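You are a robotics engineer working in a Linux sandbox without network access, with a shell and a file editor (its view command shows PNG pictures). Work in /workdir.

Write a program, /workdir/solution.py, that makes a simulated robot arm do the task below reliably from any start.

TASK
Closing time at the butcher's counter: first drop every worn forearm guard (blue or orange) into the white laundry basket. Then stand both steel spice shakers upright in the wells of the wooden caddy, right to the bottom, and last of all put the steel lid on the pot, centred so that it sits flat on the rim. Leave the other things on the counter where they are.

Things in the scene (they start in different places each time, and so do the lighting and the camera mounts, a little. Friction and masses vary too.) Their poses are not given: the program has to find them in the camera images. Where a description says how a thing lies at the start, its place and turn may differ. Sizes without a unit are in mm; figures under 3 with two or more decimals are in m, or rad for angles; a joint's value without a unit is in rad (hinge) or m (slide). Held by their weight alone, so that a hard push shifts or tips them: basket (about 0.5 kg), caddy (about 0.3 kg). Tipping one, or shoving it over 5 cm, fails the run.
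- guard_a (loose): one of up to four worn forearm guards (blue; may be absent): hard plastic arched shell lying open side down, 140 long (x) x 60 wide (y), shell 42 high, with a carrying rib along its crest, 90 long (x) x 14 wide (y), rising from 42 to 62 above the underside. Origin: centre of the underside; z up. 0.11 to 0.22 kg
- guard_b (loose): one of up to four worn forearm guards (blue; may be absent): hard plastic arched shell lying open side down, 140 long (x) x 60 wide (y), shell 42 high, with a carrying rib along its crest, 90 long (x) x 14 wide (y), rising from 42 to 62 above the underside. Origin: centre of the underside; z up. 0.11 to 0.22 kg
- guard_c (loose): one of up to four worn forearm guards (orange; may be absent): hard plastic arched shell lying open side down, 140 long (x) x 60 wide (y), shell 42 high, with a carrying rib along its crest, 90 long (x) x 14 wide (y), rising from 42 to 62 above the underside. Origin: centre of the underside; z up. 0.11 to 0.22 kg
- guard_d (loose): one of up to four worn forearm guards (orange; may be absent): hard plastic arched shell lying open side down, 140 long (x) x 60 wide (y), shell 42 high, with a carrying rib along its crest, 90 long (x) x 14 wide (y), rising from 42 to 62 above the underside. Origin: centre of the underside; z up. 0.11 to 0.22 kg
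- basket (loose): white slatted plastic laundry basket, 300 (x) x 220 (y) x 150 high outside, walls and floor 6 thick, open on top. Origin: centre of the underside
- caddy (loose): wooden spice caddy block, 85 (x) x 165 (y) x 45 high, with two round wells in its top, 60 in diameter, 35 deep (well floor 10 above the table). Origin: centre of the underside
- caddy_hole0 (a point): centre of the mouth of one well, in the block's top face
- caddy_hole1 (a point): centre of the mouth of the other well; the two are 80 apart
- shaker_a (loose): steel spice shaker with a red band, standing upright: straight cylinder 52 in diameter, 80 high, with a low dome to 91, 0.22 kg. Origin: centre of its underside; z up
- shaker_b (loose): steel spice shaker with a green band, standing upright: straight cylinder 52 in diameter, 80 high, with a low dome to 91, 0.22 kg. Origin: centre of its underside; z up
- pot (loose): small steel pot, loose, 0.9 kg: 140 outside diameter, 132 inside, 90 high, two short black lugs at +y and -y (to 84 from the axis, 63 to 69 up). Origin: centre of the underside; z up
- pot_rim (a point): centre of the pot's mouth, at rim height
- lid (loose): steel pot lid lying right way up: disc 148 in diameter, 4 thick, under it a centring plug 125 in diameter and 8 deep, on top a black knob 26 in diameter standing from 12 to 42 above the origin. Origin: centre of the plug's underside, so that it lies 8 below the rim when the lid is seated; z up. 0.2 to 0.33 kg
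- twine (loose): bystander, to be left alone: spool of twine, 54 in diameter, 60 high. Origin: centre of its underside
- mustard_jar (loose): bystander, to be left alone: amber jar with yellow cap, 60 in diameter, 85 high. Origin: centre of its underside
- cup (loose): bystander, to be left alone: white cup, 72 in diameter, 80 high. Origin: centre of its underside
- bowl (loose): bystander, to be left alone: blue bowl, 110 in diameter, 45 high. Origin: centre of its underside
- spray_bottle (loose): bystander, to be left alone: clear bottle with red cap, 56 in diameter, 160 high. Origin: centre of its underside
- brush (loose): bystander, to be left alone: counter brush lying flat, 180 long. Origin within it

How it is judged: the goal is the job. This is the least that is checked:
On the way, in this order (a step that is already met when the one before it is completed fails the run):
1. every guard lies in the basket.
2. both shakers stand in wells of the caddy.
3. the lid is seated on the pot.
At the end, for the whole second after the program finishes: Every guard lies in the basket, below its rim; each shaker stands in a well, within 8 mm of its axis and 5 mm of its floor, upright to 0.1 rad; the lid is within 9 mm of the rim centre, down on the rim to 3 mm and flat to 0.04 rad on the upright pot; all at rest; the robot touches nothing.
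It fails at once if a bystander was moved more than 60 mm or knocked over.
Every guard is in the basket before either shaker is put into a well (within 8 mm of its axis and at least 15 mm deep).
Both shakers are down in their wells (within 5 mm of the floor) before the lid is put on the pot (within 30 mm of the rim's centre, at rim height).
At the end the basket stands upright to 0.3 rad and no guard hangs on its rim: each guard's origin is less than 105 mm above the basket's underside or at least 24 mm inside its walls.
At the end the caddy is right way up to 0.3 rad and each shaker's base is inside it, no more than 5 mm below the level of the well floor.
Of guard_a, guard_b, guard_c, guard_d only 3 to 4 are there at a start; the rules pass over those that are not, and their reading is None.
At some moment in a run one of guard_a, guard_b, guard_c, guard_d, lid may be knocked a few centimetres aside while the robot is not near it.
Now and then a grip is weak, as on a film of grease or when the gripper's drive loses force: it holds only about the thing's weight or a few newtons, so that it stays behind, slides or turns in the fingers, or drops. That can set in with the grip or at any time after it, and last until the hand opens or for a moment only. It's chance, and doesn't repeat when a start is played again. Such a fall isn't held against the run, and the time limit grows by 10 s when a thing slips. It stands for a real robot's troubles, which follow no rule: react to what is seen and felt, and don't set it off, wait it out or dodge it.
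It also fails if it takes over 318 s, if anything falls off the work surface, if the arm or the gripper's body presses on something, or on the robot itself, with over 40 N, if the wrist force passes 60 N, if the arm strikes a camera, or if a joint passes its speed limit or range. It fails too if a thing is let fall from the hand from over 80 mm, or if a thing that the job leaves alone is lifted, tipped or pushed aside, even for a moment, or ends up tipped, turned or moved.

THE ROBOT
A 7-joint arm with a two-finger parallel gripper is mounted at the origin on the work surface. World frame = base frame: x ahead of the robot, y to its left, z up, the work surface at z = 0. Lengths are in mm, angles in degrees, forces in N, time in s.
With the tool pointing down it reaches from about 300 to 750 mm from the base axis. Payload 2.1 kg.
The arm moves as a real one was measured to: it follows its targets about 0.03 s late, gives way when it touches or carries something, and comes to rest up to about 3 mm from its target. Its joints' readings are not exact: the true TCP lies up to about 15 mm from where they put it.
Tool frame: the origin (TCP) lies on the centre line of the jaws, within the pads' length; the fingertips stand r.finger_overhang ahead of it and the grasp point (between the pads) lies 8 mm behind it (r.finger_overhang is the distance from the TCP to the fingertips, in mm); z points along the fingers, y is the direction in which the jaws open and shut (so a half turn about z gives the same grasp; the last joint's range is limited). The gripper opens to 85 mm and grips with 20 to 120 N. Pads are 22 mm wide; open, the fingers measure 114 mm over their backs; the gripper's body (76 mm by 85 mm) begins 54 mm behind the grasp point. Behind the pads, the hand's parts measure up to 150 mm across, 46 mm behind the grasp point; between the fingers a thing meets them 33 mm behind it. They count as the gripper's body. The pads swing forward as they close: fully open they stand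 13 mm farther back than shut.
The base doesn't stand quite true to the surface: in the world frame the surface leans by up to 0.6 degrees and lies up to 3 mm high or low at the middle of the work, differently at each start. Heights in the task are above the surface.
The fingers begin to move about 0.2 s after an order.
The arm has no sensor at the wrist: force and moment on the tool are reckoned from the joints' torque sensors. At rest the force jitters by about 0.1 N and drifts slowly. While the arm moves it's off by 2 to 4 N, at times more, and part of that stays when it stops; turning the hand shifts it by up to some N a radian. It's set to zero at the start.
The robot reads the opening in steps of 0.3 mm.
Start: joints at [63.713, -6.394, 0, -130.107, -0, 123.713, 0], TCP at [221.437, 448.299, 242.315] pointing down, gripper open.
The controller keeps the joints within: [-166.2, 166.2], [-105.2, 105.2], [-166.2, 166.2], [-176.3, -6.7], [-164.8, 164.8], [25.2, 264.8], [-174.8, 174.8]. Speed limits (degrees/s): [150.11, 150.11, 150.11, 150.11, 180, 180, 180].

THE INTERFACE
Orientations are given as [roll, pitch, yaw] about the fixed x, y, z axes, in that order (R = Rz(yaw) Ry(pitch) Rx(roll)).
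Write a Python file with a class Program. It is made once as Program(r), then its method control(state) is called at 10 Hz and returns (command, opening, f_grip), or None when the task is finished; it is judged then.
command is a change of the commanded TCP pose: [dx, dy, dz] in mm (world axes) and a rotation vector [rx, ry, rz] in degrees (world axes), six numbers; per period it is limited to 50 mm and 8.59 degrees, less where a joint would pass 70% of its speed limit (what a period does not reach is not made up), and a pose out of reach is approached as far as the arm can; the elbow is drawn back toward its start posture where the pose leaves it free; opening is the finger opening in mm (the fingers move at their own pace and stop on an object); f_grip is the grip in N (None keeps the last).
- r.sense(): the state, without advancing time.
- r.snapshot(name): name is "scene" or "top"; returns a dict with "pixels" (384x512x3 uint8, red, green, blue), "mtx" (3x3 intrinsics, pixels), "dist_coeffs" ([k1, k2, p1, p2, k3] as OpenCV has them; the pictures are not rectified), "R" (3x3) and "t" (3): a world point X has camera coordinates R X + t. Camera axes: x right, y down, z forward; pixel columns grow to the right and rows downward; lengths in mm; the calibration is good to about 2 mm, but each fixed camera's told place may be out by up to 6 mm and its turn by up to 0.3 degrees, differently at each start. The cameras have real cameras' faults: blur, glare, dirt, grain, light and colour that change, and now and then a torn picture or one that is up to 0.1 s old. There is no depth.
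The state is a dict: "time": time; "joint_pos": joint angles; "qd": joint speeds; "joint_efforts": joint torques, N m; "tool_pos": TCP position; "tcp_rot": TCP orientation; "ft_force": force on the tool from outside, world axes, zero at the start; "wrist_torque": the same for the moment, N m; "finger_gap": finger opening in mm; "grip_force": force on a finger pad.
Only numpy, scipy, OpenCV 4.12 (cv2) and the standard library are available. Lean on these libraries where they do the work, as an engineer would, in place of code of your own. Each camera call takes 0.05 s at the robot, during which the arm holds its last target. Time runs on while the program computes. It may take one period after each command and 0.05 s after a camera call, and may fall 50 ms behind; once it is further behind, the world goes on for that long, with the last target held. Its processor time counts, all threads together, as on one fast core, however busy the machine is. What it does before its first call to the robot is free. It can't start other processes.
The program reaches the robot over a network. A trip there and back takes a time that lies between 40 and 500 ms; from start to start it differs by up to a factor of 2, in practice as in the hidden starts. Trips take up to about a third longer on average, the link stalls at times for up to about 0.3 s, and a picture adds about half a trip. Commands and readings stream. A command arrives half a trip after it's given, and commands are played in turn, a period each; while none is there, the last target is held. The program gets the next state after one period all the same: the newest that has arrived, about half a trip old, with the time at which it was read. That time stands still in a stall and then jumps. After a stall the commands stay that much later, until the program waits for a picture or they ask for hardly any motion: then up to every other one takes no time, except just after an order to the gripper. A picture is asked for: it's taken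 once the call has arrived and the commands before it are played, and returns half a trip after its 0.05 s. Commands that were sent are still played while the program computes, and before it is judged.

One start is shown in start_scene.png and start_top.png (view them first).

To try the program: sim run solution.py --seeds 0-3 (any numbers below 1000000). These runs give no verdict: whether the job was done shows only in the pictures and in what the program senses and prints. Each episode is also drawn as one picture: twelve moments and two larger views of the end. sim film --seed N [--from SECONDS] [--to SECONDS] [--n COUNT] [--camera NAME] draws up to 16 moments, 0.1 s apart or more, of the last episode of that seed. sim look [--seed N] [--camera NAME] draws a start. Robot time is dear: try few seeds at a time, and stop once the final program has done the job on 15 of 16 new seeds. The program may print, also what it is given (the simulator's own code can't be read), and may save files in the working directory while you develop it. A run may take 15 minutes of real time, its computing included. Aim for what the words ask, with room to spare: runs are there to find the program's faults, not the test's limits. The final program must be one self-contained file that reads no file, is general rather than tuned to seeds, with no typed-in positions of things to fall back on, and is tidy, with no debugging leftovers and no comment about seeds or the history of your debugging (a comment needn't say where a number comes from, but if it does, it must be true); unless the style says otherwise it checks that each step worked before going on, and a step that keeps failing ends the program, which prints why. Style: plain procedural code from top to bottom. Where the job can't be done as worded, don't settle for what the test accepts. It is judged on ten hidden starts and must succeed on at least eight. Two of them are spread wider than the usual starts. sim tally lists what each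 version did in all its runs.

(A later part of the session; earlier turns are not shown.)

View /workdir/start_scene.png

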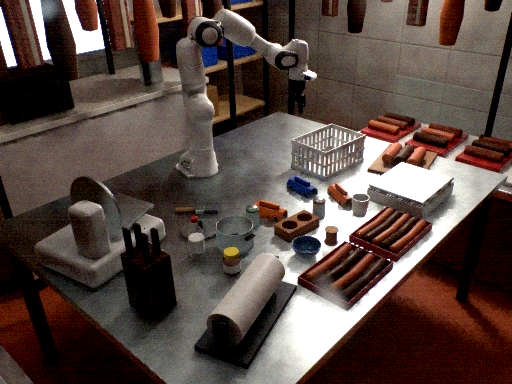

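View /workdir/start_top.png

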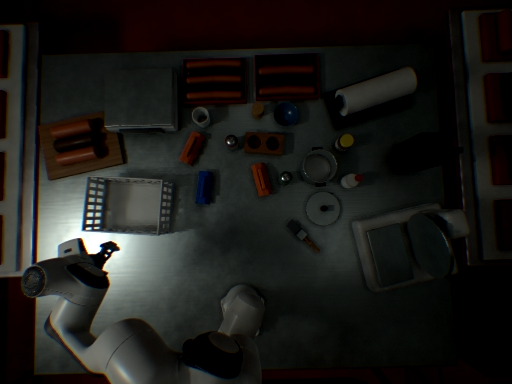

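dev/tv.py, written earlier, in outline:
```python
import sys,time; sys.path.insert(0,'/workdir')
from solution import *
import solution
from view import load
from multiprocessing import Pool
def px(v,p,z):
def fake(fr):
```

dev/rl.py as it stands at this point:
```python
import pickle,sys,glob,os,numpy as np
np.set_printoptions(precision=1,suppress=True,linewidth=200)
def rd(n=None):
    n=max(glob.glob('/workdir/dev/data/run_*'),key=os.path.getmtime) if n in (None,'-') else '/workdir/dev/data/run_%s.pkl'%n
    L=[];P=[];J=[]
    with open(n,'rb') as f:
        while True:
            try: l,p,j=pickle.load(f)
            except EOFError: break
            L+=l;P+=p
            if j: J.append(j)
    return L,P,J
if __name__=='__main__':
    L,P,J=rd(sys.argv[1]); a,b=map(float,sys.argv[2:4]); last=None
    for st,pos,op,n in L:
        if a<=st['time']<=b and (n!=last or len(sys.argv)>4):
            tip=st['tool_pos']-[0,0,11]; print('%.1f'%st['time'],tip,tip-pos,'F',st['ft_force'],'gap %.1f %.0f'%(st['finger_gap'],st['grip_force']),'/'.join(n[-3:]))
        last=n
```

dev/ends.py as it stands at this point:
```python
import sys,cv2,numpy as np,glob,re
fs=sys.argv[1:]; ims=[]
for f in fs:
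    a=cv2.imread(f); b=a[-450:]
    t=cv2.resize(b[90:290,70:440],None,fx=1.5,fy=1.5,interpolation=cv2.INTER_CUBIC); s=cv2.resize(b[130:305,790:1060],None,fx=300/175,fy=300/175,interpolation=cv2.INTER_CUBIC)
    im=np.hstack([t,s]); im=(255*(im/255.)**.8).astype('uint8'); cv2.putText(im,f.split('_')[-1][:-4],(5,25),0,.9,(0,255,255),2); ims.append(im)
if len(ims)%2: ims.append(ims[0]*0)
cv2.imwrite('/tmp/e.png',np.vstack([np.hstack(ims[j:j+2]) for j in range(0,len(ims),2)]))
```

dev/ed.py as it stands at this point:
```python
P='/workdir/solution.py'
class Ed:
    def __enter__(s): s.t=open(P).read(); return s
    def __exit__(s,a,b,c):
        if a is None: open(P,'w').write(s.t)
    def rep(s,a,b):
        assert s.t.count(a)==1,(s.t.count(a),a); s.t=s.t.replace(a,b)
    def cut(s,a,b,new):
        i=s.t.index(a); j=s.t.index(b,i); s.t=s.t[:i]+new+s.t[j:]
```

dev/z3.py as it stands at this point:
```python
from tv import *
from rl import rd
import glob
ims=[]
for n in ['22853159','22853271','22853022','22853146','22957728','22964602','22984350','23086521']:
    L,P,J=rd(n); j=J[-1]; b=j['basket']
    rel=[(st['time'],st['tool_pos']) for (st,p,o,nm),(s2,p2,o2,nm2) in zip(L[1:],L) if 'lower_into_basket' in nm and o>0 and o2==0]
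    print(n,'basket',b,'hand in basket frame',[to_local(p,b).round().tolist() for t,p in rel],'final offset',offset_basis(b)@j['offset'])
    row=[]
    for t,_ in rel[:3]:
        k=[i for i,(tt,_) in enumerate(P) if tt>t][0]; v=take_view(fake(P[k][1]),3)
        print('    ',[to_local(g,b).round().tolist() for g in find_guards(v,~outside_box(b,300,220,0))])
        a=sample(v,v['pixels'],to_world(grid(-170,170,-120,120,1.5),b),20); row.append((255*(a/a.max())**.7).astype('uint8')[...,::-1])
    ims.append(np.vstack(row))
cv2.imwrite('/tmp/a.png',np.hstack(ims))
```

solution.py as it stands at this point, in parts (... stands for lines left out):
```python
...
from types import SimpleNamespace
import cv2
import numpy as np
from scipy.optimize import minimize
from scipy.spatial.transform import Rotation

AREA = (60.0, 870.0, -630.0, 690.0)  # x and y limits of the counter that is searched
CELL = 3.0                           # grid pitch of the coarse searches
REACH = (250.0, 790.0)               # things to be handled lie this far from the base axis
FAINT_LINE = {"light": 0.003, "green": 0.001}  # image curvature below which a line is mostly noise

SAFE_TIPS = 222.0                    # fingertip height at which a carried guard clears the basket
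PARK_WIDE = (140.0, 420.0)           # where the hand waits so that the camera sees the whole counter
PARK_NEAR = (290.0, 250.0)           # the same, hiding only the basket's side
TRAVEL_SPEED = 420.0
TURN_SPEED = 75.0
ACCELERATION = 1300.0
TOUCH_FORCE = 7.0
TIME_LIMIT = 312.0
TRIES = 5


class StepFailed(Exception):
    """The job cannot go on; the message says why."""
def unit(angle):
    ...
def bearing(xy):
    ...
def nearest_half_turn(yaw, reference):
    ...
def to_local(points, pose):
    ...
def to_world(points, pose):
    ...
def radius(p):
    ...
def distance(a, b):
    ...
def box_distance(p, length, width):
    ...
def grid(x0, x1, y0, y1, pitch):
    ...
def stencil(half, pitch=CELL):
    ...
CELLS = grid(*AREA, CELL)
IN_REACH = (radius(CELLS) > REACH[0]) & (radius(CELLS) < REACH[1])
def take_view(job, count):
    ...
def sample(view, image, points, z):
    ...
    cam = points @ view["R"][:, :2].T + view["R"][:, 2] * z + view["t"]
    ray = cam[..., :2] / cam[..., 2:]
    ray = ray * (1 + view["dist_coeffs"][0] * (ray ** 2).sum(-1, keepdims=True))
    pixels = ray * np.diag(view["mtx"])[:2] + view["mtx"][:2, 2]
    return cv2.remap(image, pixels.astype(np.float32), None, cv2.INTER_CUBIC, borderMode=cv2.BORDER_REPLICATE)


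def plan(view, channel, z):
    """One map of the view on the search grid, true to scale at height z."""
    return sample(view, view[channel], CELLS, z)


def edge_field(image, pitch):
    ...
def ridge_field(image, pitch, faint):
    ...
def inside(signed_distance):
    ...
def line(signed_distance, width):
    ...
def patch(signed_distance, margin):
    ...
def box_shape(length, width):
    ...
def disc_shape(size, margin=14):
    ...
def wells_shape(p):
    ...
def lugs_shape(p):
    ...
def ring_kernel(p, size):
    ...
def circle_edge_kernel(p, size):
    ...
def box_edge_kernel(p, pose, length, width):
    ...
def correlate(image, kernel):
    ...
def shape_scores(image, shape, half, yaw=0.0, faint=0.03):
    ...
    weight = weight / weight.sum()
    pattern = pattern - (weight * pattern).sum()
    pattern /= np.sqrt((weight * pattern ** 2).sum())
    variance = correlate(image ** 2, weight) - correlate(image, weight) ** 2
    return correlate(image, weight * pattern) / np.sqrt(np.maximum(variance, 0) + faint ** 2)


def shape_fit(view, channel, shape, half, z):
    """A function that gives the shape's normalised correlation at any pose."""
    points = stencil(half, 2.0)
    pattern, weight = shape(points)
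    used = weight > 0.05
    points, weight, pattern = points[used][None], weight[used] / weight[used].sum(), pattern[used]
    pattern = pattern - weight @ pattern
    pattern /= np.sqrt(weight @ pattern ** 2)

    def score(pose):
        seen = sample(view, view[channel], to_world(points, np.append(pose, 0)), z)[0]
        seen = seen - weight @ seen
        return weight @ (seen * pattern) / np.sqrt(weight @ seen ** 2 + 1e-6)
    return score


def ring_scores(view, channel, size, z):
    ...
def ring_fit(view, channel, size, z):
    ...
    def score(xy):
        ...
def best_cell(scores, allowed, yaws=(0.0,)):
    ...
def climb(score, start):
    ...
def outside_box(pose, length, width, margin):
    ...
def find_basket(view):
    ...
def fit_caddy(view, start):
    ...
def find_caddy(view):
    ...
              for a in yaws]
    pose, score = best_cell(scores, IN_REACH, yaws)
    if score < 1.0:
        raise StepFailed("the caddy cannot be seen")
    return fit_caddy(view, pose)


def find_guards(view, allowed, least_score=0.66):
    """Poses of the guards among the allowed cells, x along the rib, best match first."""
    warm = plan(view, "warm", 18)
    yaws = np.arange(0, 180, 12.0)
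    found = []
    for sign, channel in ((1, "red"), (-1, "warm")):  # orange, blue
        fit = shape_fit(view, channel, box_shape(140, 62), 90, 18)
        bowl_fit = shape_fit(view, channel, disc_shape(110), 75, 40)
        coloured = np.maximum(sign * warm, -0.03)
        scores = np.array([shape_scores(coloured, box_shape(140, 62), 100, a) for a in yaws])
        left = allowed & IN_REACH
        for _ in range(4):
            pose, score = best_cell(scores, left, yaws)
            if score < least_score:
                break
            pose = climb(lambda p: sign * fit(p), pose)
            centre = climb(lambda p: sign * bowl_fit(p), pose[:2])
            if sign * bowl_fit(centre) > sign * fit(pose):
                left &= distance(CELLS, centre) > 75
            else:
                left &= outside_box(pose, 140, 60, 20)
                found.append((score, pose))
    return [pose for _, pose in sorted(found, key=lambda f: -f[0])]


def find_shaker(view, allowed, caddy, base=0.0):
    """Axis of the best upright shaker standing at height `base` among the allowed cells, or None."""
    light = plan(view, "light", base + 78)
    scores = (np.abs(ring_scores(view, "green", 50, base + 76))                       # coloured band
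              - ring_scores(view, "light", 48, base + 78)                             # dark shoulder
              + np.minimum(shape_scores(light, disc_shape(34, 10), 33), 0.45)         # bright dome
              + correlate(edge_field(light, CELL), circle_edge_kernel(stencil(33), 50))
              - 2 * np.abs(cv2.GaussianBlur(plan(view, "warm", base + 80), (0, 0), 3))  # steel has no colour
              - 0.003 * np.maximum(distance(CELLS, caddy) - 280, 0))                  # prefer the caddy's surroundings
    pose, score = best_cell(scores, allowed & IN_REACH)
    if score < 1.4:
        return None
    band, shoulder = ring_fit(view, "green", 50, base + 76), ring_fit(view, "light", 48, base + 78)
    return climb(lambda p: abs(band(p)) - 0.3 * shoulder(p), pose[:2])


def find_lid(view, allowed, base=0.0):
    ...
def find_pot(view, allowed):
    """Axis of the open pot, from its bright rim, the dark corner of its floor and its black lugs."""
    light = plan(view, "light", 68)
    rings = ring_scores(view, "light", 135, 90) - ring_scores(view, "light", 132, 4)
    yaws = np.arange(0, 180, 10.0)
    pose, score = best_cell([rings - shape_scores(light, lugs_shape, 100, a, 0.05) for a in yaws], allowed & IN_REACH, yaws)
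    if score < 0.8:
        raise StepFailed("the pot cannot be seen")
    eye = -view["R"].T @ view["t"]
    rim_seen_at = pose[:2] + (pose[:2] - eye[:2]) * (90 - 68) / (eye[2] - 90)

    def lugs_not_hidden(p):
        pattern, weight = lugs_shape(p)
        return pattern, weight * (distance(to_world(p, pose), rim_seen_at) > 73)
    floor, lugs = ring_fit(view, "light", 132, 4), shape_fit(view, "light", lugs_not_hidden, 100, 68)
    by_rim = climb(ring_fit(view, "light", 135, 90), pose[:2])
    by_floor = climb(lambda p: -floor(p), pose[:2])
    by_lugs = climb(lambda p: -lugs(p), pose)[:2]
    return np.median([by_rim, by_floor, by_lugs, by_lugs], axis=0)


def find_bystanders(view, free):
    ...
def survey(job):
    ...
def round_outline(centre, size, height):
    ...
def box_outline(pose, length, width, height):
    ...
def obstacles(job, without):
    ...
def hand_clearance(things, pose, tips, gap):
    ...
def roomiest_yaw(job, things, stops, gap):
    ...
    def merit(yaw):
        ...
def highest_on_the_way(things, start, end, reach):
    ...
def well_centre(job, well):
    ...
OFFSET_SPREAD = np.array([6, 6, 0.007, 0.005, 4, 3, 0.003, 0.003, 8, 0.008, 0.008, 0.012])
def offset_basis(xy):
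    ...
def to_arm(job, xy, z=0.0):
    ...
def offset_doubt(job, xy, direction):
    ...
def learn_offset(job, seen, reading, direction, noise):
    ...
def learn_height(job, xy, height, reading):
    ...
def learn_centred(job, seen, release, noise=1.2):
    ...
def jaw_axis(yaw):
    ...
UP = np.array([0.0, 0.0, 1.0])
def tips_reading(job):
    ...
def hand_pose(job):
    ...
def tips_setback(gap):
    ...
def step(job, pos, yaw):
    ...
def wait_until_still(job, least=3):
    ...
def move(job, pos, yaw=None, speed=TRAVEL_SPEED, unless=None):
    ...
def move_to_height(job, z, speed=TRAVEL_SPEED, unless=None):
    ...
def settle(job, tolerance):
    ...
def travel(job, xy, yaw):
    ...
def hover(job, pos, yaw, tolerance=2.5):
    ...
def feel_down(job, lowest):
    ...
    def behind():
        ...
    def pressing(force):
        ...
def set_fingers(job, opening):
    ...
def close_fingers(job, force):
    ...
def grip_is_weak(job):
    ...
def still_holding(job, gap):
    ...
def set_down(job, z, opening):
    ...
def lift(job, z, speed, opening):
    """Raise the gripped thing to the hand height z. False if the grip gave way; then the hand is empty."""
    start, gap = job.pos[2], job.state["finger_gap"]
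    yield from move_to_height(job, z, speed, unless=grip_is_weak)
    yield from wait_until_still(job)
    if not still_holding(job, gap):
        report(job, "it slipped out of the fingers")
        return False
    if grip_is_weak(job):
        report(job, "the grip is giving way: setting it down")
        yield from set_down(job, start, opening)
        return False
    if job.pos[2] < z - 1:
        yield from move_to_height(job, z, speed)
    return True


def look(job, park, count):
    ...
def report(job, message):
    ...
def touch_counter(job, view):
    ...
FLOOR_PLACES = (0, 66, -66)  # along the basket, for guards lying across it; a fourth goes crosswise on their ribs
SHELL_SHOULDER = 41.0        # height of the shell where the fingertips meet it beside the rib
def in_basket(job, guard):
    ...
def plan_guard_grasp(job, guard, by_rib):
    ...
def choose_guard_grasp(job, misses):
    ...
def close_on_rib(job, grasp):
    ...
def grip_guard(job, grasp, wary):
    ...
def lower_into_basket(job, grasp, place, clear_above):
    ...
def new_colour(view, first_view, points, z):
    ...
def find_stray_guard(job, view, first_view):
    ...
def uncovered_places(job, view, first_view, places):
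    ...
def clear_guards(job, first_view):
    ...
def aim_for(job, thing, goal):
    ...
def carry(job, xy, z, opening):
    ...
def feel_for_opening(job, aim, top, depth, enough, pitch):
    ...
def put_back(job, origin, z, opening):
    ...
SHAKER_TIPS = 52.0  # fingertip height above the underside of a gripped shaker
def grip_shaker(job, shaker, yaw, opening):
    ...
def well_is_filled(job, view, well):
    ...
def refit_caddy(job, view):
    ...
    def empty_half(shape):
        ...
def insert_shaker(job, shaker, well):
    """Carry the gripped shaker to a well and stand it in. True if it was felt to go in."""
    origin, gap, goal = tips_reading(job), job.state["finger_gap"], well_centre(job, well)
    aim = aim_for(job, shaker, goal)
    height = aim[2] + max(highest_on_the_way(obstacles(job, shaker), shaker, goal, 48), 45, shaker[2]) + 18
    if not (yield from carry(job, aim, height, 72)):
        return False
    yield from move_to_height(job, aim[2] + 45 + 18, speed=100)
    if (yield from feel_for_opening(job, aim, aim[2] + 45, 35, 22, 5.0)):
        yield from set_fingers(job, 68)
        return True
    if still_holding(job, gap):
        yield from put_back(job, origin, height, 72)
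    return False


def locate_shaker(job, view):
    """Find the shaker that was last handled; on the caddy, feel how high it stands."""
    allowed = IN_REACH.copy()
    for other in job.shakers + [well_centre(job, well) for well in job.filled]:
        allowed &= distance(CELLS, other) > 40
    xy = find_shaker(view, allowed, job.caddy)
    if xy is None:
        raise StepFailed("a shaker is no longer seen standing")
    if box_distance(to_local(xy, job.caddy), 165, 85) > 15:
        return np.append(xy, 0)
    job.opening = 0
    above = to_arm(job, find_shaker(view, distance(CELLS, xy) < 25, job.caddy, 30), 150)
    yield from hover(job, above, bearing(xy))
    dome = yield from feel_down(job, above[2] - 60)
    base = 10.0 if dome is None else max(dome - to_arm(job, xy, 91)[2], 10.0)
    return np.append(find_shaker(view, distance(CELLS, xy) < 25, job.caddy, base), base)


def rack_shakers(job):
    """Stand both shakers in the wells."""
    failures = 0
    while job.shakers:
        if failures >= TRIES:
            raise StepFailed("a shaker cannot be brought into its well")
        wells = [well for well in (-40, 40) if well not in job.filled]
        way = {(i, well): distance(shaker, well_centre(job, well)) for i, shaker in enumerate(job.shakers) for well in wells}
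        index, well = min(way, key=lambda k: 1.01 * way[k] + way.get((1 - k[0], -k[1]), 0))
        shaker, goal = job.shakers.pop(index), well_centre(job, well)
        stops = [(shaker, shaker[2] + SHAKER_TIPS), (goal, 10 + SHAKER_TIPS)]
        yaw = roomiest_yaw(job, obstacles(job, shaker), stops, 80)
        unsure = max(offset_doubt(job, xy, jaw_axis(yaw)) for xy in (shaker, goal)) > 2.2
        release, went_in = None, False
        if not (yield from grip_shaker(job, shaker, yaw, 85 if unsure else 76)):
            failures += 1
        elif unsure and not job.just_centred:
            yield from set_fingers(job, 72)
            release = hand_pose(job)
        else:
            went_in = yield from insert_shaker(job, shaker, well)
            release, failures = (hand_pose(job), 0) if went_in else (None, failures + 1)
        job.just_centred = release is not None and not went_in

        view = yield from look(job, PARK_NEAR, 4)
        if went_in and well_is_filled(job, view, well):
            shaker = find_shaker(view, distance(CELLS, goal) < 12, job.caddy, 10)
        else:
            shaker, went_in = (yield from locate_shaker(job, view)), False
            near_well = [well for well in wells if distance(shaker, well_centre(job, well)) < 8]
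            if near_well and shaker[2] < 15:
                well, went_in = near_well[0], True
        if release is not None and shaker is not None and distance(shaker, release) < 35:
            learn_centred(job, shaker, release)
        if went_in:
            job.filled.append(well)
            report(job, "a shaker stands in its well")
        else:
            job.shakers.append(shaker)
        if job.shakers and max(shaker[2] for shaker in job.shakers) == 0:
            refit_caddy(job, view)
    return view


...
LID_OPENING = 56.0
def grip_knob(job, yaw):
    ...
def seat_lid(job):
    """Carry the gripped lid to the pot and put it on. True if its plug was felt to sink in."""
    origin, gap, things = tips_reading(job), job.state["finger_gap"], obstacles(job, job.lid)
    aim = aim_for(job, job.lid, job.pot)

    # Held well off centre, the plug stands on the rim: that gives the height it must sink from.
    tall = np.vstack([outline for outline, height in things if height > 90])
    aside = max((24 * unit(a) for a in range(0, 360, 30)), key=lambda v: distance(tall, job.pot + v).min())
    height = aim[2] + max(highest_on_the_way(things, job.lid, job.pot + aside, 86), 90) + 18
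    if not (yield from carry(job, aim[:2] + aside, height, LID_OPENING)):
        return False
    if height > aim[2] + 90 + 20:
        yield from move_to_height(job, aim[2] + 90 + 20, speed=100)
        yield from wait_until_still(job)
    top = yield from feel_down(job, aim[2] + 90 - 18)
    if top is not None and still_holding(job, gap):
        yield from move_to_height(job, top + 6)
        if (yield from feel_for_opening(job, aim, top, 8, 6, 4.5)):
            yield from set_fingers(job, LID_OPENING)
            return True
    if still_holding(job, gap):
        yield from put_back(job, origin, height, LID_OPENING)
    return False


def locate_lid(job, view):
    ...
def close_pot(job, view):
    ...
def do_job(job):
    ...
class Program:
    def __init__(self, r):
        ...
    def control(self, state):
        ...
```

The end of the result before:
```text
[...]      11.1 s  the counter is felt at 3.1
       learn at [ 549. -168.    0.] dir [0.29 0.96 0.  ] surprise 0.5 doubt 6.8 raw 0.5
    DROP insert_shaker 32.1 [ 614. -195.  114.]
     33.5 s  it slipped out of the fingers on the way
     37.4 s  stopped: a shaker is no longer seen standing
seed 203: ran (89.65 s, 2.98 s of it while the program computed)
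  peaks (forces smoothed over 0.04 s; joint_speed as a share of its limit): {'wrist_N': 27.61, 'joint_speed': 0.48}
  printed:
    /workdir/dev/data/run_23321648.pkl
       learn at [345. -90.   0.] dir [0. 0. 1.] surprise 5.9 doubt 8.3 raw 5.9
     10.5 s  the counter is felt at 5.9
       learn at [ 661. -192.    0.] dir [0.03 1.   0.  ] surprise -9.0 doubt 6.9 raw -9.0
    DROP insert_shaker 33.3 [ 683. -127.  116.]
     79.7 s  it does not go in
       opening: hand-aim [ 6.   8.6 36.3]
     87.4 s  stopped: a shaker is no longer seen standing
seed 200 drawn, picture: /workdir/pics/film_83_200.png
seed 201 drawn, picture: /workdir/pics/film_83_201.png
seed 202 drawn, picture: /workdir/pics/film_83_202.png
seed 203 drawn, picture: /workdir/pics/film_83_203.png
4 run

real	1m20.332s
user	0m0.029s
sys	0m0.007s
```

```bash
cd /workdir/dev; cat > z5.py <<'E'
from tv import *
from rl import rd
ims=[]
for n in sys.argv[1:]:
    n,k=n.split(':'); L,P,J=rd(n); j=J[-1]; k=int(k)
    v0=take_view(fake(P[k-1][1]),4); v=take_view(fake(P[k][1]),4); g=grid(380,860,-400,200,1.25)[::-1,::-1]
    a=sample(v,np.mean([f['pixels'] for f in P[k][1]],0).astype('float32'),g,30); a=(255*np.clip(a/np.percentile(a,98),0,1)**.7).astype('uint8')[...,::-1]
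    d=sample(v,v['light']-v0['light'],g,30); c=sample(v,v['green'],g,30)
    ims.append(np.vstack([a]+[np.dstack([np.clip(128+x,0,255).astype('uint8')]*3) for x in (200*d,1000*c)]))
cv2.imwrite('/tmp/a.png',np.hstack(ims))
E
python3 z5.py 23321738:2 23321616:-1 23321717:-1 23321648:-1; python3 rl.py 23321738 100 107; python3 ends.py ../pics/film_83*
```

View /tmp/a.png

View /tmp/e.png

```text
100.3 [295.2 246.7 223.7] [ 3.5 -2.9  1.7] F [ 0.6 -2.1 -0.4] gap 68.0 0 hover/travel/move
104.0 [761.5 160.5 222. ] [-19.9   2.3  -0. ] F [-0.3  0.4 -0.2] gap 75.9 0 hover/settle/wait_until_still
104.8 [772.8 157.  221.7] [-4.3 -0.6 -0.2] F [-0.7 -0.5 -1.6] gap 75.9 0 hover/settle/move
105.0 [772.7 157.  221.7] [-8.6 -1.1 -0.3] F [-0.3 -0.7 -1.7] gap 75.9 0 hover/settle/wait_until_still
105.4 [774.4 156.9 220.8] [-3.5 -0.6 -0.6] F [-1.7  0.7 -1. ] gap 75.9 0 hover/settle/move
105.6 [774.7 156.9 220.9] [-6.7 -1.2 -1.1] F [-1.8  0.3 -0.3] gap 75.9 0 hover/settle/wait_until_still
105.9 [775.7 157.1 220.9] [-2.9 -0.5 -0.5] F [-0.8  0.9  1. ] gap 75.9 0 hover/settle/move
106.1 [775.6 157.1 220.8] [-5.8 -1.  -1.2] F [-1.5  0.5  1. ] gap 75.9 0 hover/settle/wait_until_still
106.4 [773.8 156.6 219.8] [-7.6 -1.5 -2.2] F [ 0.  -0.2  0.3] gap 75.9 0
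```

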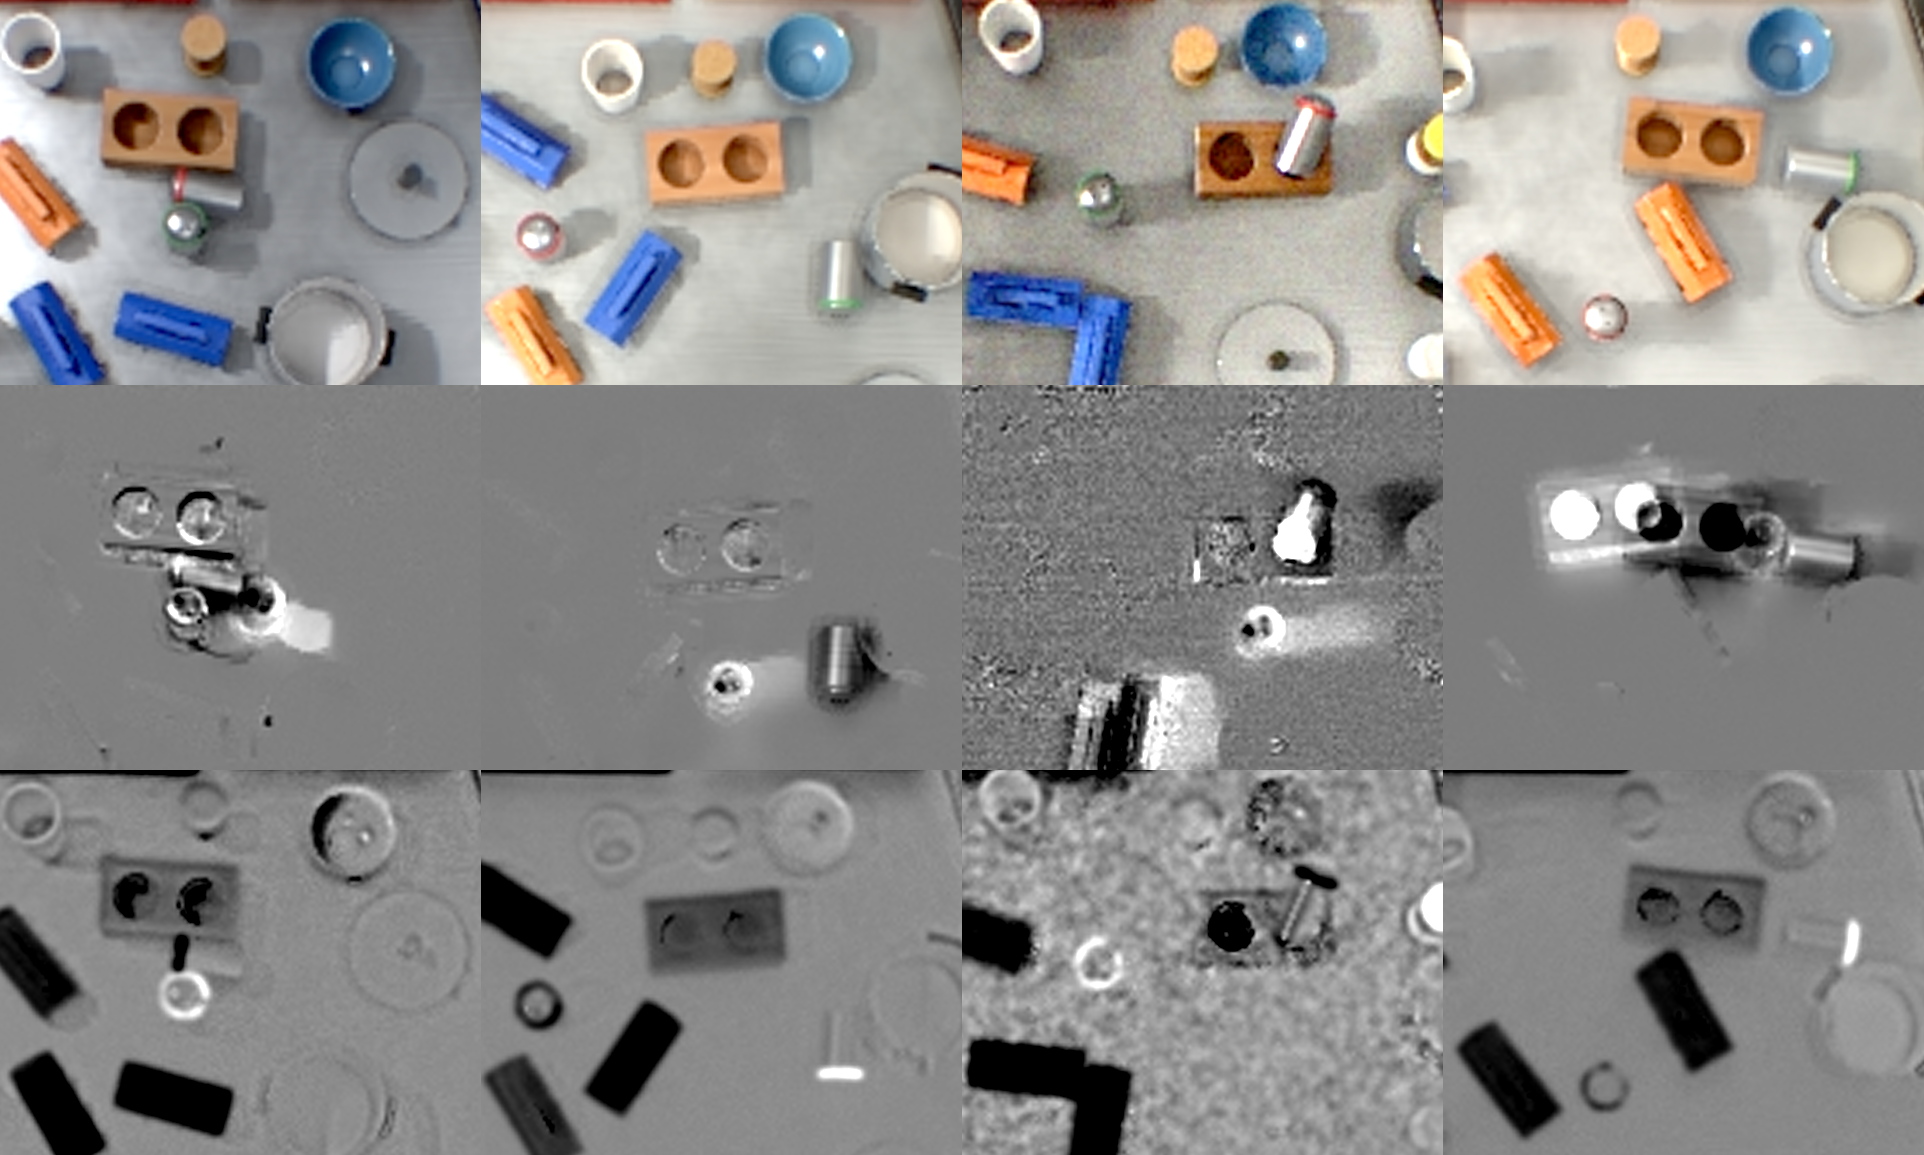

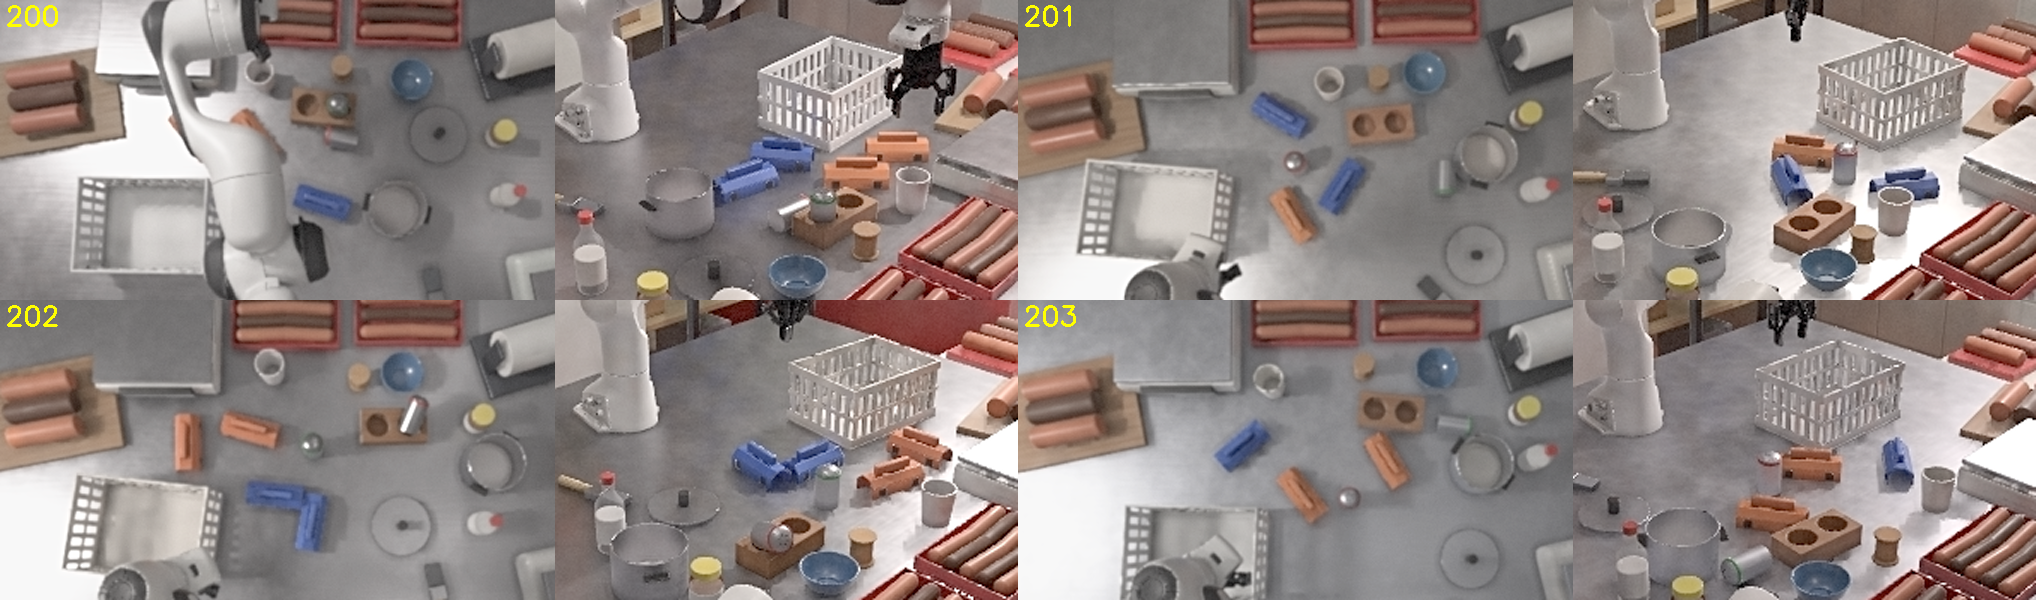

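```bash
cd /workdir/dev; cat > z6.py <<'E'
from tv import *
from rl import rd
L,P,J=rd('22957728'); j=J[-1]; b=j['basket']; print([round(t) for t,_ in P])
for k in (2,3):
  v=take_view(fake(P[k][1]),3)
  for ch in ('warm','red'):
    f=shape_fit(v,ch,box_shape(140,62),90,18); print(k,ch,np.array([f(np.array([*to_world([x,-4],b),b[2]+90])) for x in range(-40,10,4)]))
    print((100*sample(v,v[ch],to_world(grid(-80,50,-50,50,5),b),18).mean(1)).round())
E
python3 z6.py
```

```text
[1, 21, 38, 57, 77, 96, 108, 126, 136, 159, 188]
2 warm [0.7 0.7 0.8 0.8 0.8 0.7 0.7 0.7 0.7 0.6 0.5 0.3 0.2]
[ 0.  0.  1.  4.  8. 14. 14. 16. 21. 20. 22. 23. 22. 20. 17. 15. 12. 10.  9. 11. 13.  7.  1. -0.  0.  1.  1.]
2 red [0.5 0.6 0.7 0.8 0.8 0.7 0.7 0.7 0.7 0.7 0.6 0.5 0.4]
[-1. -1. -1.  0.  3.  7.  7.  8. 12. 12. 14. 15. 15. 14. 11. 10.  9.  8.  7.  7. 10.  8.  2. -1. -1. -0. -0.]
3 warm [0.8 0.8 0.8 0.8 0.7 0.7 0.7 0.6 0.5 0.4 0.2 0.1 0. ]
[ 0.  2.  5. 11. 15. 14. 20. 26. 24. 26. 26. 24. 21. 18. 17. 13. 10. 11. 14. 13.  4. -0. -1. -0.  0.  2.  5.]
3 red [0.7 0.8 0.8 0.7 0.7 0.8 0.8 0.7 0.6 0.5 0.4 0.3 0.2]
[-1. -1.  1.  5.  8.  6. 10. 15. 15. 16. 17. 16. 15. 13. 12. 10.  8.  7.  9. 11.  5.  0. -1. -1. -1. -0.  1.]
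```

```bash
cd /workdir/dev; python3 - <<'E'
from ed import Ed
with Ed() as e:
    e.cut("def find_guards","def find_shaker",'''def fit_guard(view, colour, start):
    """Refine a guard's pose with the outline it shows when seen at a slant, and return it with its score."""
    along, across = to_local(start[:2] + slant(view, start), start)

    def outline(p):
        return patch(box_distance(p - [12 * along, 0], 140 + 35 * abs(along), 60 + 20 * abs(across)), 14)
    level = np.percentile(sample(view, colour, to_world(grid(-55, 55, -24, 24, 4), start), 18), 25)
    fit = shape_fit(view, np.clip(colour, -0.3 * level, level), outline, 100, 8)
    pose = climb(fit, start)
    return pose, fit(pose)


def find_guards(view, allowed, least_score=0.66):
    """Poses of the guards among the allowed cells, x along the rib, best match first."""
    warm = plan(view, "warm", 18)
    yaws = np.arange(0, 180, 12.0)
    found = []
    for sign, colour in ((1, view["red"]), (-1, -view["warm"])):  # orange, blue
        coloured = np.maximum(sign * warm, -0.03)
        scores = np.array([shape_scores(coloured, box_shape(140, 62), 100, a) for a in yaws])
        as_bowl = shape_fit(view, colour, disc_shape(110), 75, 40)
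        left = allowed & IN_REACH
        for _ in range(4):
            start, score = best_cell(scores, left, yaws)
            if score < least_score:
                break
            pose, as_guard = fit_guard(view, colour, start)
            centre = climb(as_bowl, pose[:2])
            if as_bowl(centre) > as_guard:
                left &= distance(CELLS, centre) > 75
            else:
                left &= outside_box(pose, 140, 60, 20)
                found.append((score, pose))
    return [pose for _, pose in sorted(found, key=lambda f: -f[0])]


''')
    e.rep('''def plan(view''','''def slant(view, xy):
    """How far a point above xy seems to move sideways per mm of height."""
    eye = -view["R"].T @ view["t"]
    return (xy[:2] - eye[:2]) / eye[2]


def plan(view''')
    e.rep('''    eye = -view["R"].T @ view["t"]
    rim_seen_at = pose[:2] + (pose[:2] - eye[:2]) * (90 - 68) / (eye[2] - 90)
''','''    rim_seen_at = pose[:2] + slant(view, pose) * (90 - 68)
''')
    e.rep("def shape_fit(view, channel,","def shape_fit(view, image,")
    e.rep("seen = sample(view, view[channel], to_world","seen = sample(view, image, to_world")
    import re
    e.t=re.sub(r'shape_fit\(view, ("\w+")',r'shape_fit(view, view[\1]',e.t)
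    e.rep("SAFE_TIPS = 222.0","SAFE_TIPS = 235.0")
    # shaker search after a loss
    e.rep("def find_shaker(view, allowed, caddy, base=0.0):","def find_shaker(view, allowed, caddy, base=0.0, least_score=1.4):")
    e.rep("    if score < 1.4:","    if score < least_score:")
    e.cut("def locate_shaker","def rack_shakers",'''def locate_shaker(job, view, before):
    """Find the shaker that was last handled, where it stood `before` or wherever it has fallen."""
    free = np.ones_like(IN_REACH)
    for outline, height in obstacles(job, before):
        if height > 50:
            centre = outline.mean(axis=0)
            free &= distance(CELLS, centre) > distance(outline, centre).min() + 15
    xy = find_shaker(view, free & (distance(CELLS, before) < 25), job.caddy, before[2])
    if xy is None:
        xy = find_shaker(view, free, job.caddy, least_score=1.75)
    if xy is None:
        raise StepFailed("a shaker is no longer seen standing, and one that lies cannot be stood up")
    if box_distance(to_local(xy, job.caddy), 165, 85) > 10:
        return np.append(xy, 0)

    # It stands on the caddy or in a well: the height of its dome tells which.
    job.opening, near = 0, distance(CELLS, xy) < 25
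    above = to_arm(job, find_shaker(view, near, job.caddy, 28, least_score=0), 155)
    yield from hover(job, above, bearing(xy))
    dome = yield from feel_down(job, above[2] - 65)
    if dome is None:
        raise StepFailed("the shaker seen on the caddy cannot be felt")
    base = dome - to_arm(job, xy, 91)[2]
    return np.append(find_shaker(view, near, job.caddy, base, least_score=0), base)


''')
    e.rep("(yield from locate_shaker(job, view)), False","(yield from locate_shaker(job, view, shaker)), False")
    e.rep("near_well and shaker[2] < 15","near_well and shaker[2] < 16")
    e.rep("45, shaker[2]) + 18\n","45, shaker[2]) + HANG_ROOM\n")
    e.rep('''aim[2] + 45 + 18, speed=100)
    if (yield from feel_for_opening(job, aim, aim[2] + 45, 35, 22, 5.0)):
        yield from set_fingers(job, 68)
        return True
''','''aim[2] + 45 + HANG_ROOM, speed=100)
    if (yield from feel_for_opening(job, aim, aim[2] + 45, 35, 8, 5.0)):
        yield from set_fingers(job, 68)
        return tips_reading(job)[2] < aim[2] + 10 + 6
''')
    e.rep('''stand it in. True if it was felt to go in."""''','''stand it in. True if it was felt to go in right to the bottom."""''')
    e.rep("86), 90) + 18","86), 90) + HANG_ROOM")
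    e.rep('''    if height > aim[2] + 90 + 20:
        yield from move_to_height(job, aim[2] + 90 + 20, speed=100)''','''    if height > aim[2] + 90 + HANG_ROOM + 1:
        yield from move_to_height(job, aim[2] + 90 + HANG_ROOM, speed=100)''')
    e.rep("TOUCH_FORCE = 7.0","HANG_ROOM = 28.0                     # room under a carried shaker or lid, in case it has slid down in the fingers\nTOUCH_FORCE = 7.0")
    e.rep('''    yield from move_to_height(job, z, speed, unless=grip_is_weak)
    yield from wait_until_still(job)
''','''    yield from move_to_height(job, z, speed, unless=grip_is_weak)
    broken_off = job.pos[2] < z - 0.01
    yield from wait_until_still(job)
''')
    e.rep("    if grip_is_weak(job):\n        report(job, \"the grip is giving","    if broken_off or grip_is_weak(job):\n        report(job, \"the grip is giving")
    e.rep('''    if job.pos[2] < z - 1:
        yield from move_to_height(job, z, speed)
''','')
E
python3 z3.py | cut -c1-120; python3 tv.py | sort -n | awk '{printf "%s:%s ",$1,$2}'
cat > z7.py <<'E'
from tv import *
from rl import rd
for n,k in [('23321738',2),('23321616',-1),('23321717',-1),('23321648',-1)]:
    L,P,J=rd(n); j=SimpleNamespace(**J[0]) if 0 else SimpleNamespace(**J[2]); v=take_view(fake(P[k][1]),4)
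    free=np.ones_like(IN_REACH)
    for o,h in obstacles(j,[0,0]):
        if h>50: c=o.mean(0); free&=distance(CELLS,c)>distance(o,c).min()+15
    print(n,[(t,find_shaker(v,free,j.caddy,least_score=t)) for t in (1.,1.4,1.6,1.75)])
E
python3 z7.py
```

```text
22853159 basket [395.  448.   80.5] hand in basket frame [[14.0, -6.0], [80.0, -17.0], [-52.0, -4.0]] final offset [ 4.9
     [[3.0, 1.0]]
     [[79.0, 0.0], [11.0, 1.0]]
     [[-59.0, 2.0], [79.0, 1.0], [11.0, 1.0]]
22853271 basket [406.6 443.3  79.7] hand in basket frame [[3.0, -5.0], [71.0, -4.0], [-62.0, -4.0]] final offset [6.  8.
     [[-1.0, -1.0]]
     [[75.0, 3.0], [5.0, -1.0]]
     [[75.0, 3.0], [-20.0, -1.0]]
22853022 basket [342.3 418.8  76.4] hand in basket frame [[-0.0, -3.0], [67.0, -0.0], [-64.0, -0.0], [-2.0, -1.0]] final
     [[8.0, 4.0]]
     [[6.0, 3.0], [77.0, 1.0]]
     [[10.0, 4.0], [-54.0, -1.0], [77.0, 2.0]]
22853146 basket [396.7 459.6  81.8] hand in basket frame [[-6.0, -4.0], [61.0, -6.0], [-71.0, -6.0]] final offset [ 5.  
     [[3.0, 1.0]]
     [[-1.0, 1.0], [74.0, 1.0]]
     [[-58.0, -1.0], [75.0, 1.0]]
22957728 basket [403.  491.5  76.5] hand in basket frame [[-3.0, -6.0], [35.0, -5.0], [-73.0, -7.0], [-26.0, -6.0]] fina
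     [[-13.0, -4.0]]
     [[-12.0, -2.0], [136.0, 12.0]]
     [[-7.0, -3.0], [135.0, 12.0]]
22964602 basket [448.9 382.1  81.8] hand in basket frame [[-6.0, 2.0], [62.0, 4.0], [-71.0, 5.0], [20.0, 5.0]] final off
     [[3.0, -5.0]]
     [[80.0, -7.0], [9.0, -5.0]]
     [[-61.0, 5.0], [12.0, -5.0], [80.0, -7.0]]
22984350 basket [386.5 470.5  76.6] hand in basket frame [[6.0, -5.0], [75.0, -5.0], [-59.0, -5.0], [7.0, -5.0]] final o
     [[5.0, 0.0]]
     [[3.0, 0.0], [81.0, -8.0]]
     [[-59.0, -2.0], [81.0, -8.0], [5.0, 0.0]]
23086521 basket [400.2 475.9  79.5] hand in basket frame [[2.0, -5.0], [69.0, -4.0], [-59.0, -4.0]] final offset [ 9.5 1
     [[-6.0, 6.0]]
     [[-6.0, 6.0], [101.0, -19.0]]
     [[-61.0, 1.0], [1.0, 6.0], [101.0, -19.0]]
0:3 1:3 2:3 3:3 4:3 5:4 6:3 7:4 8:3 9:4 10:4 11:3 12:4 13:3 14:4 15:4 16:4 17:4 18:3 19:3 20:4 21:3 22:4 23:3 24:4 25:3 26:4 27:4 28:4 29:3 30:4 31:4 32:3 33:4 34:4 35:3 36:3 37:3 38:3 39:3 40:3 41:4 42:4 43:4 44:3 45:3 46:3 47:4 48:3 49:4 50:4 51:4 52:3 53:4 54:3 55:3 56:3 57:4 58:3 59:3 60:4 61:4 62:3 63:4 23321738 [(1.0, array([570.9, -31.5])), (1.4, array([570.9, -31.5])), (1.6, array([570.9, -31.5])), (1.75, array([570.9, -31.5]))]
23321616 [(1.0, array([641.6, -50.3])), (1.4, None), (1.6, None), (1.75, None)]
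23321717 [(1.0, array([ 648.5, -215.2])), (1.4, None), (1.6, None), (1.75, None)]
23321648 [(1.0, array([ 634.8, -279.3])), (1.4, None), (1.6, None), (1.75, None)]
```

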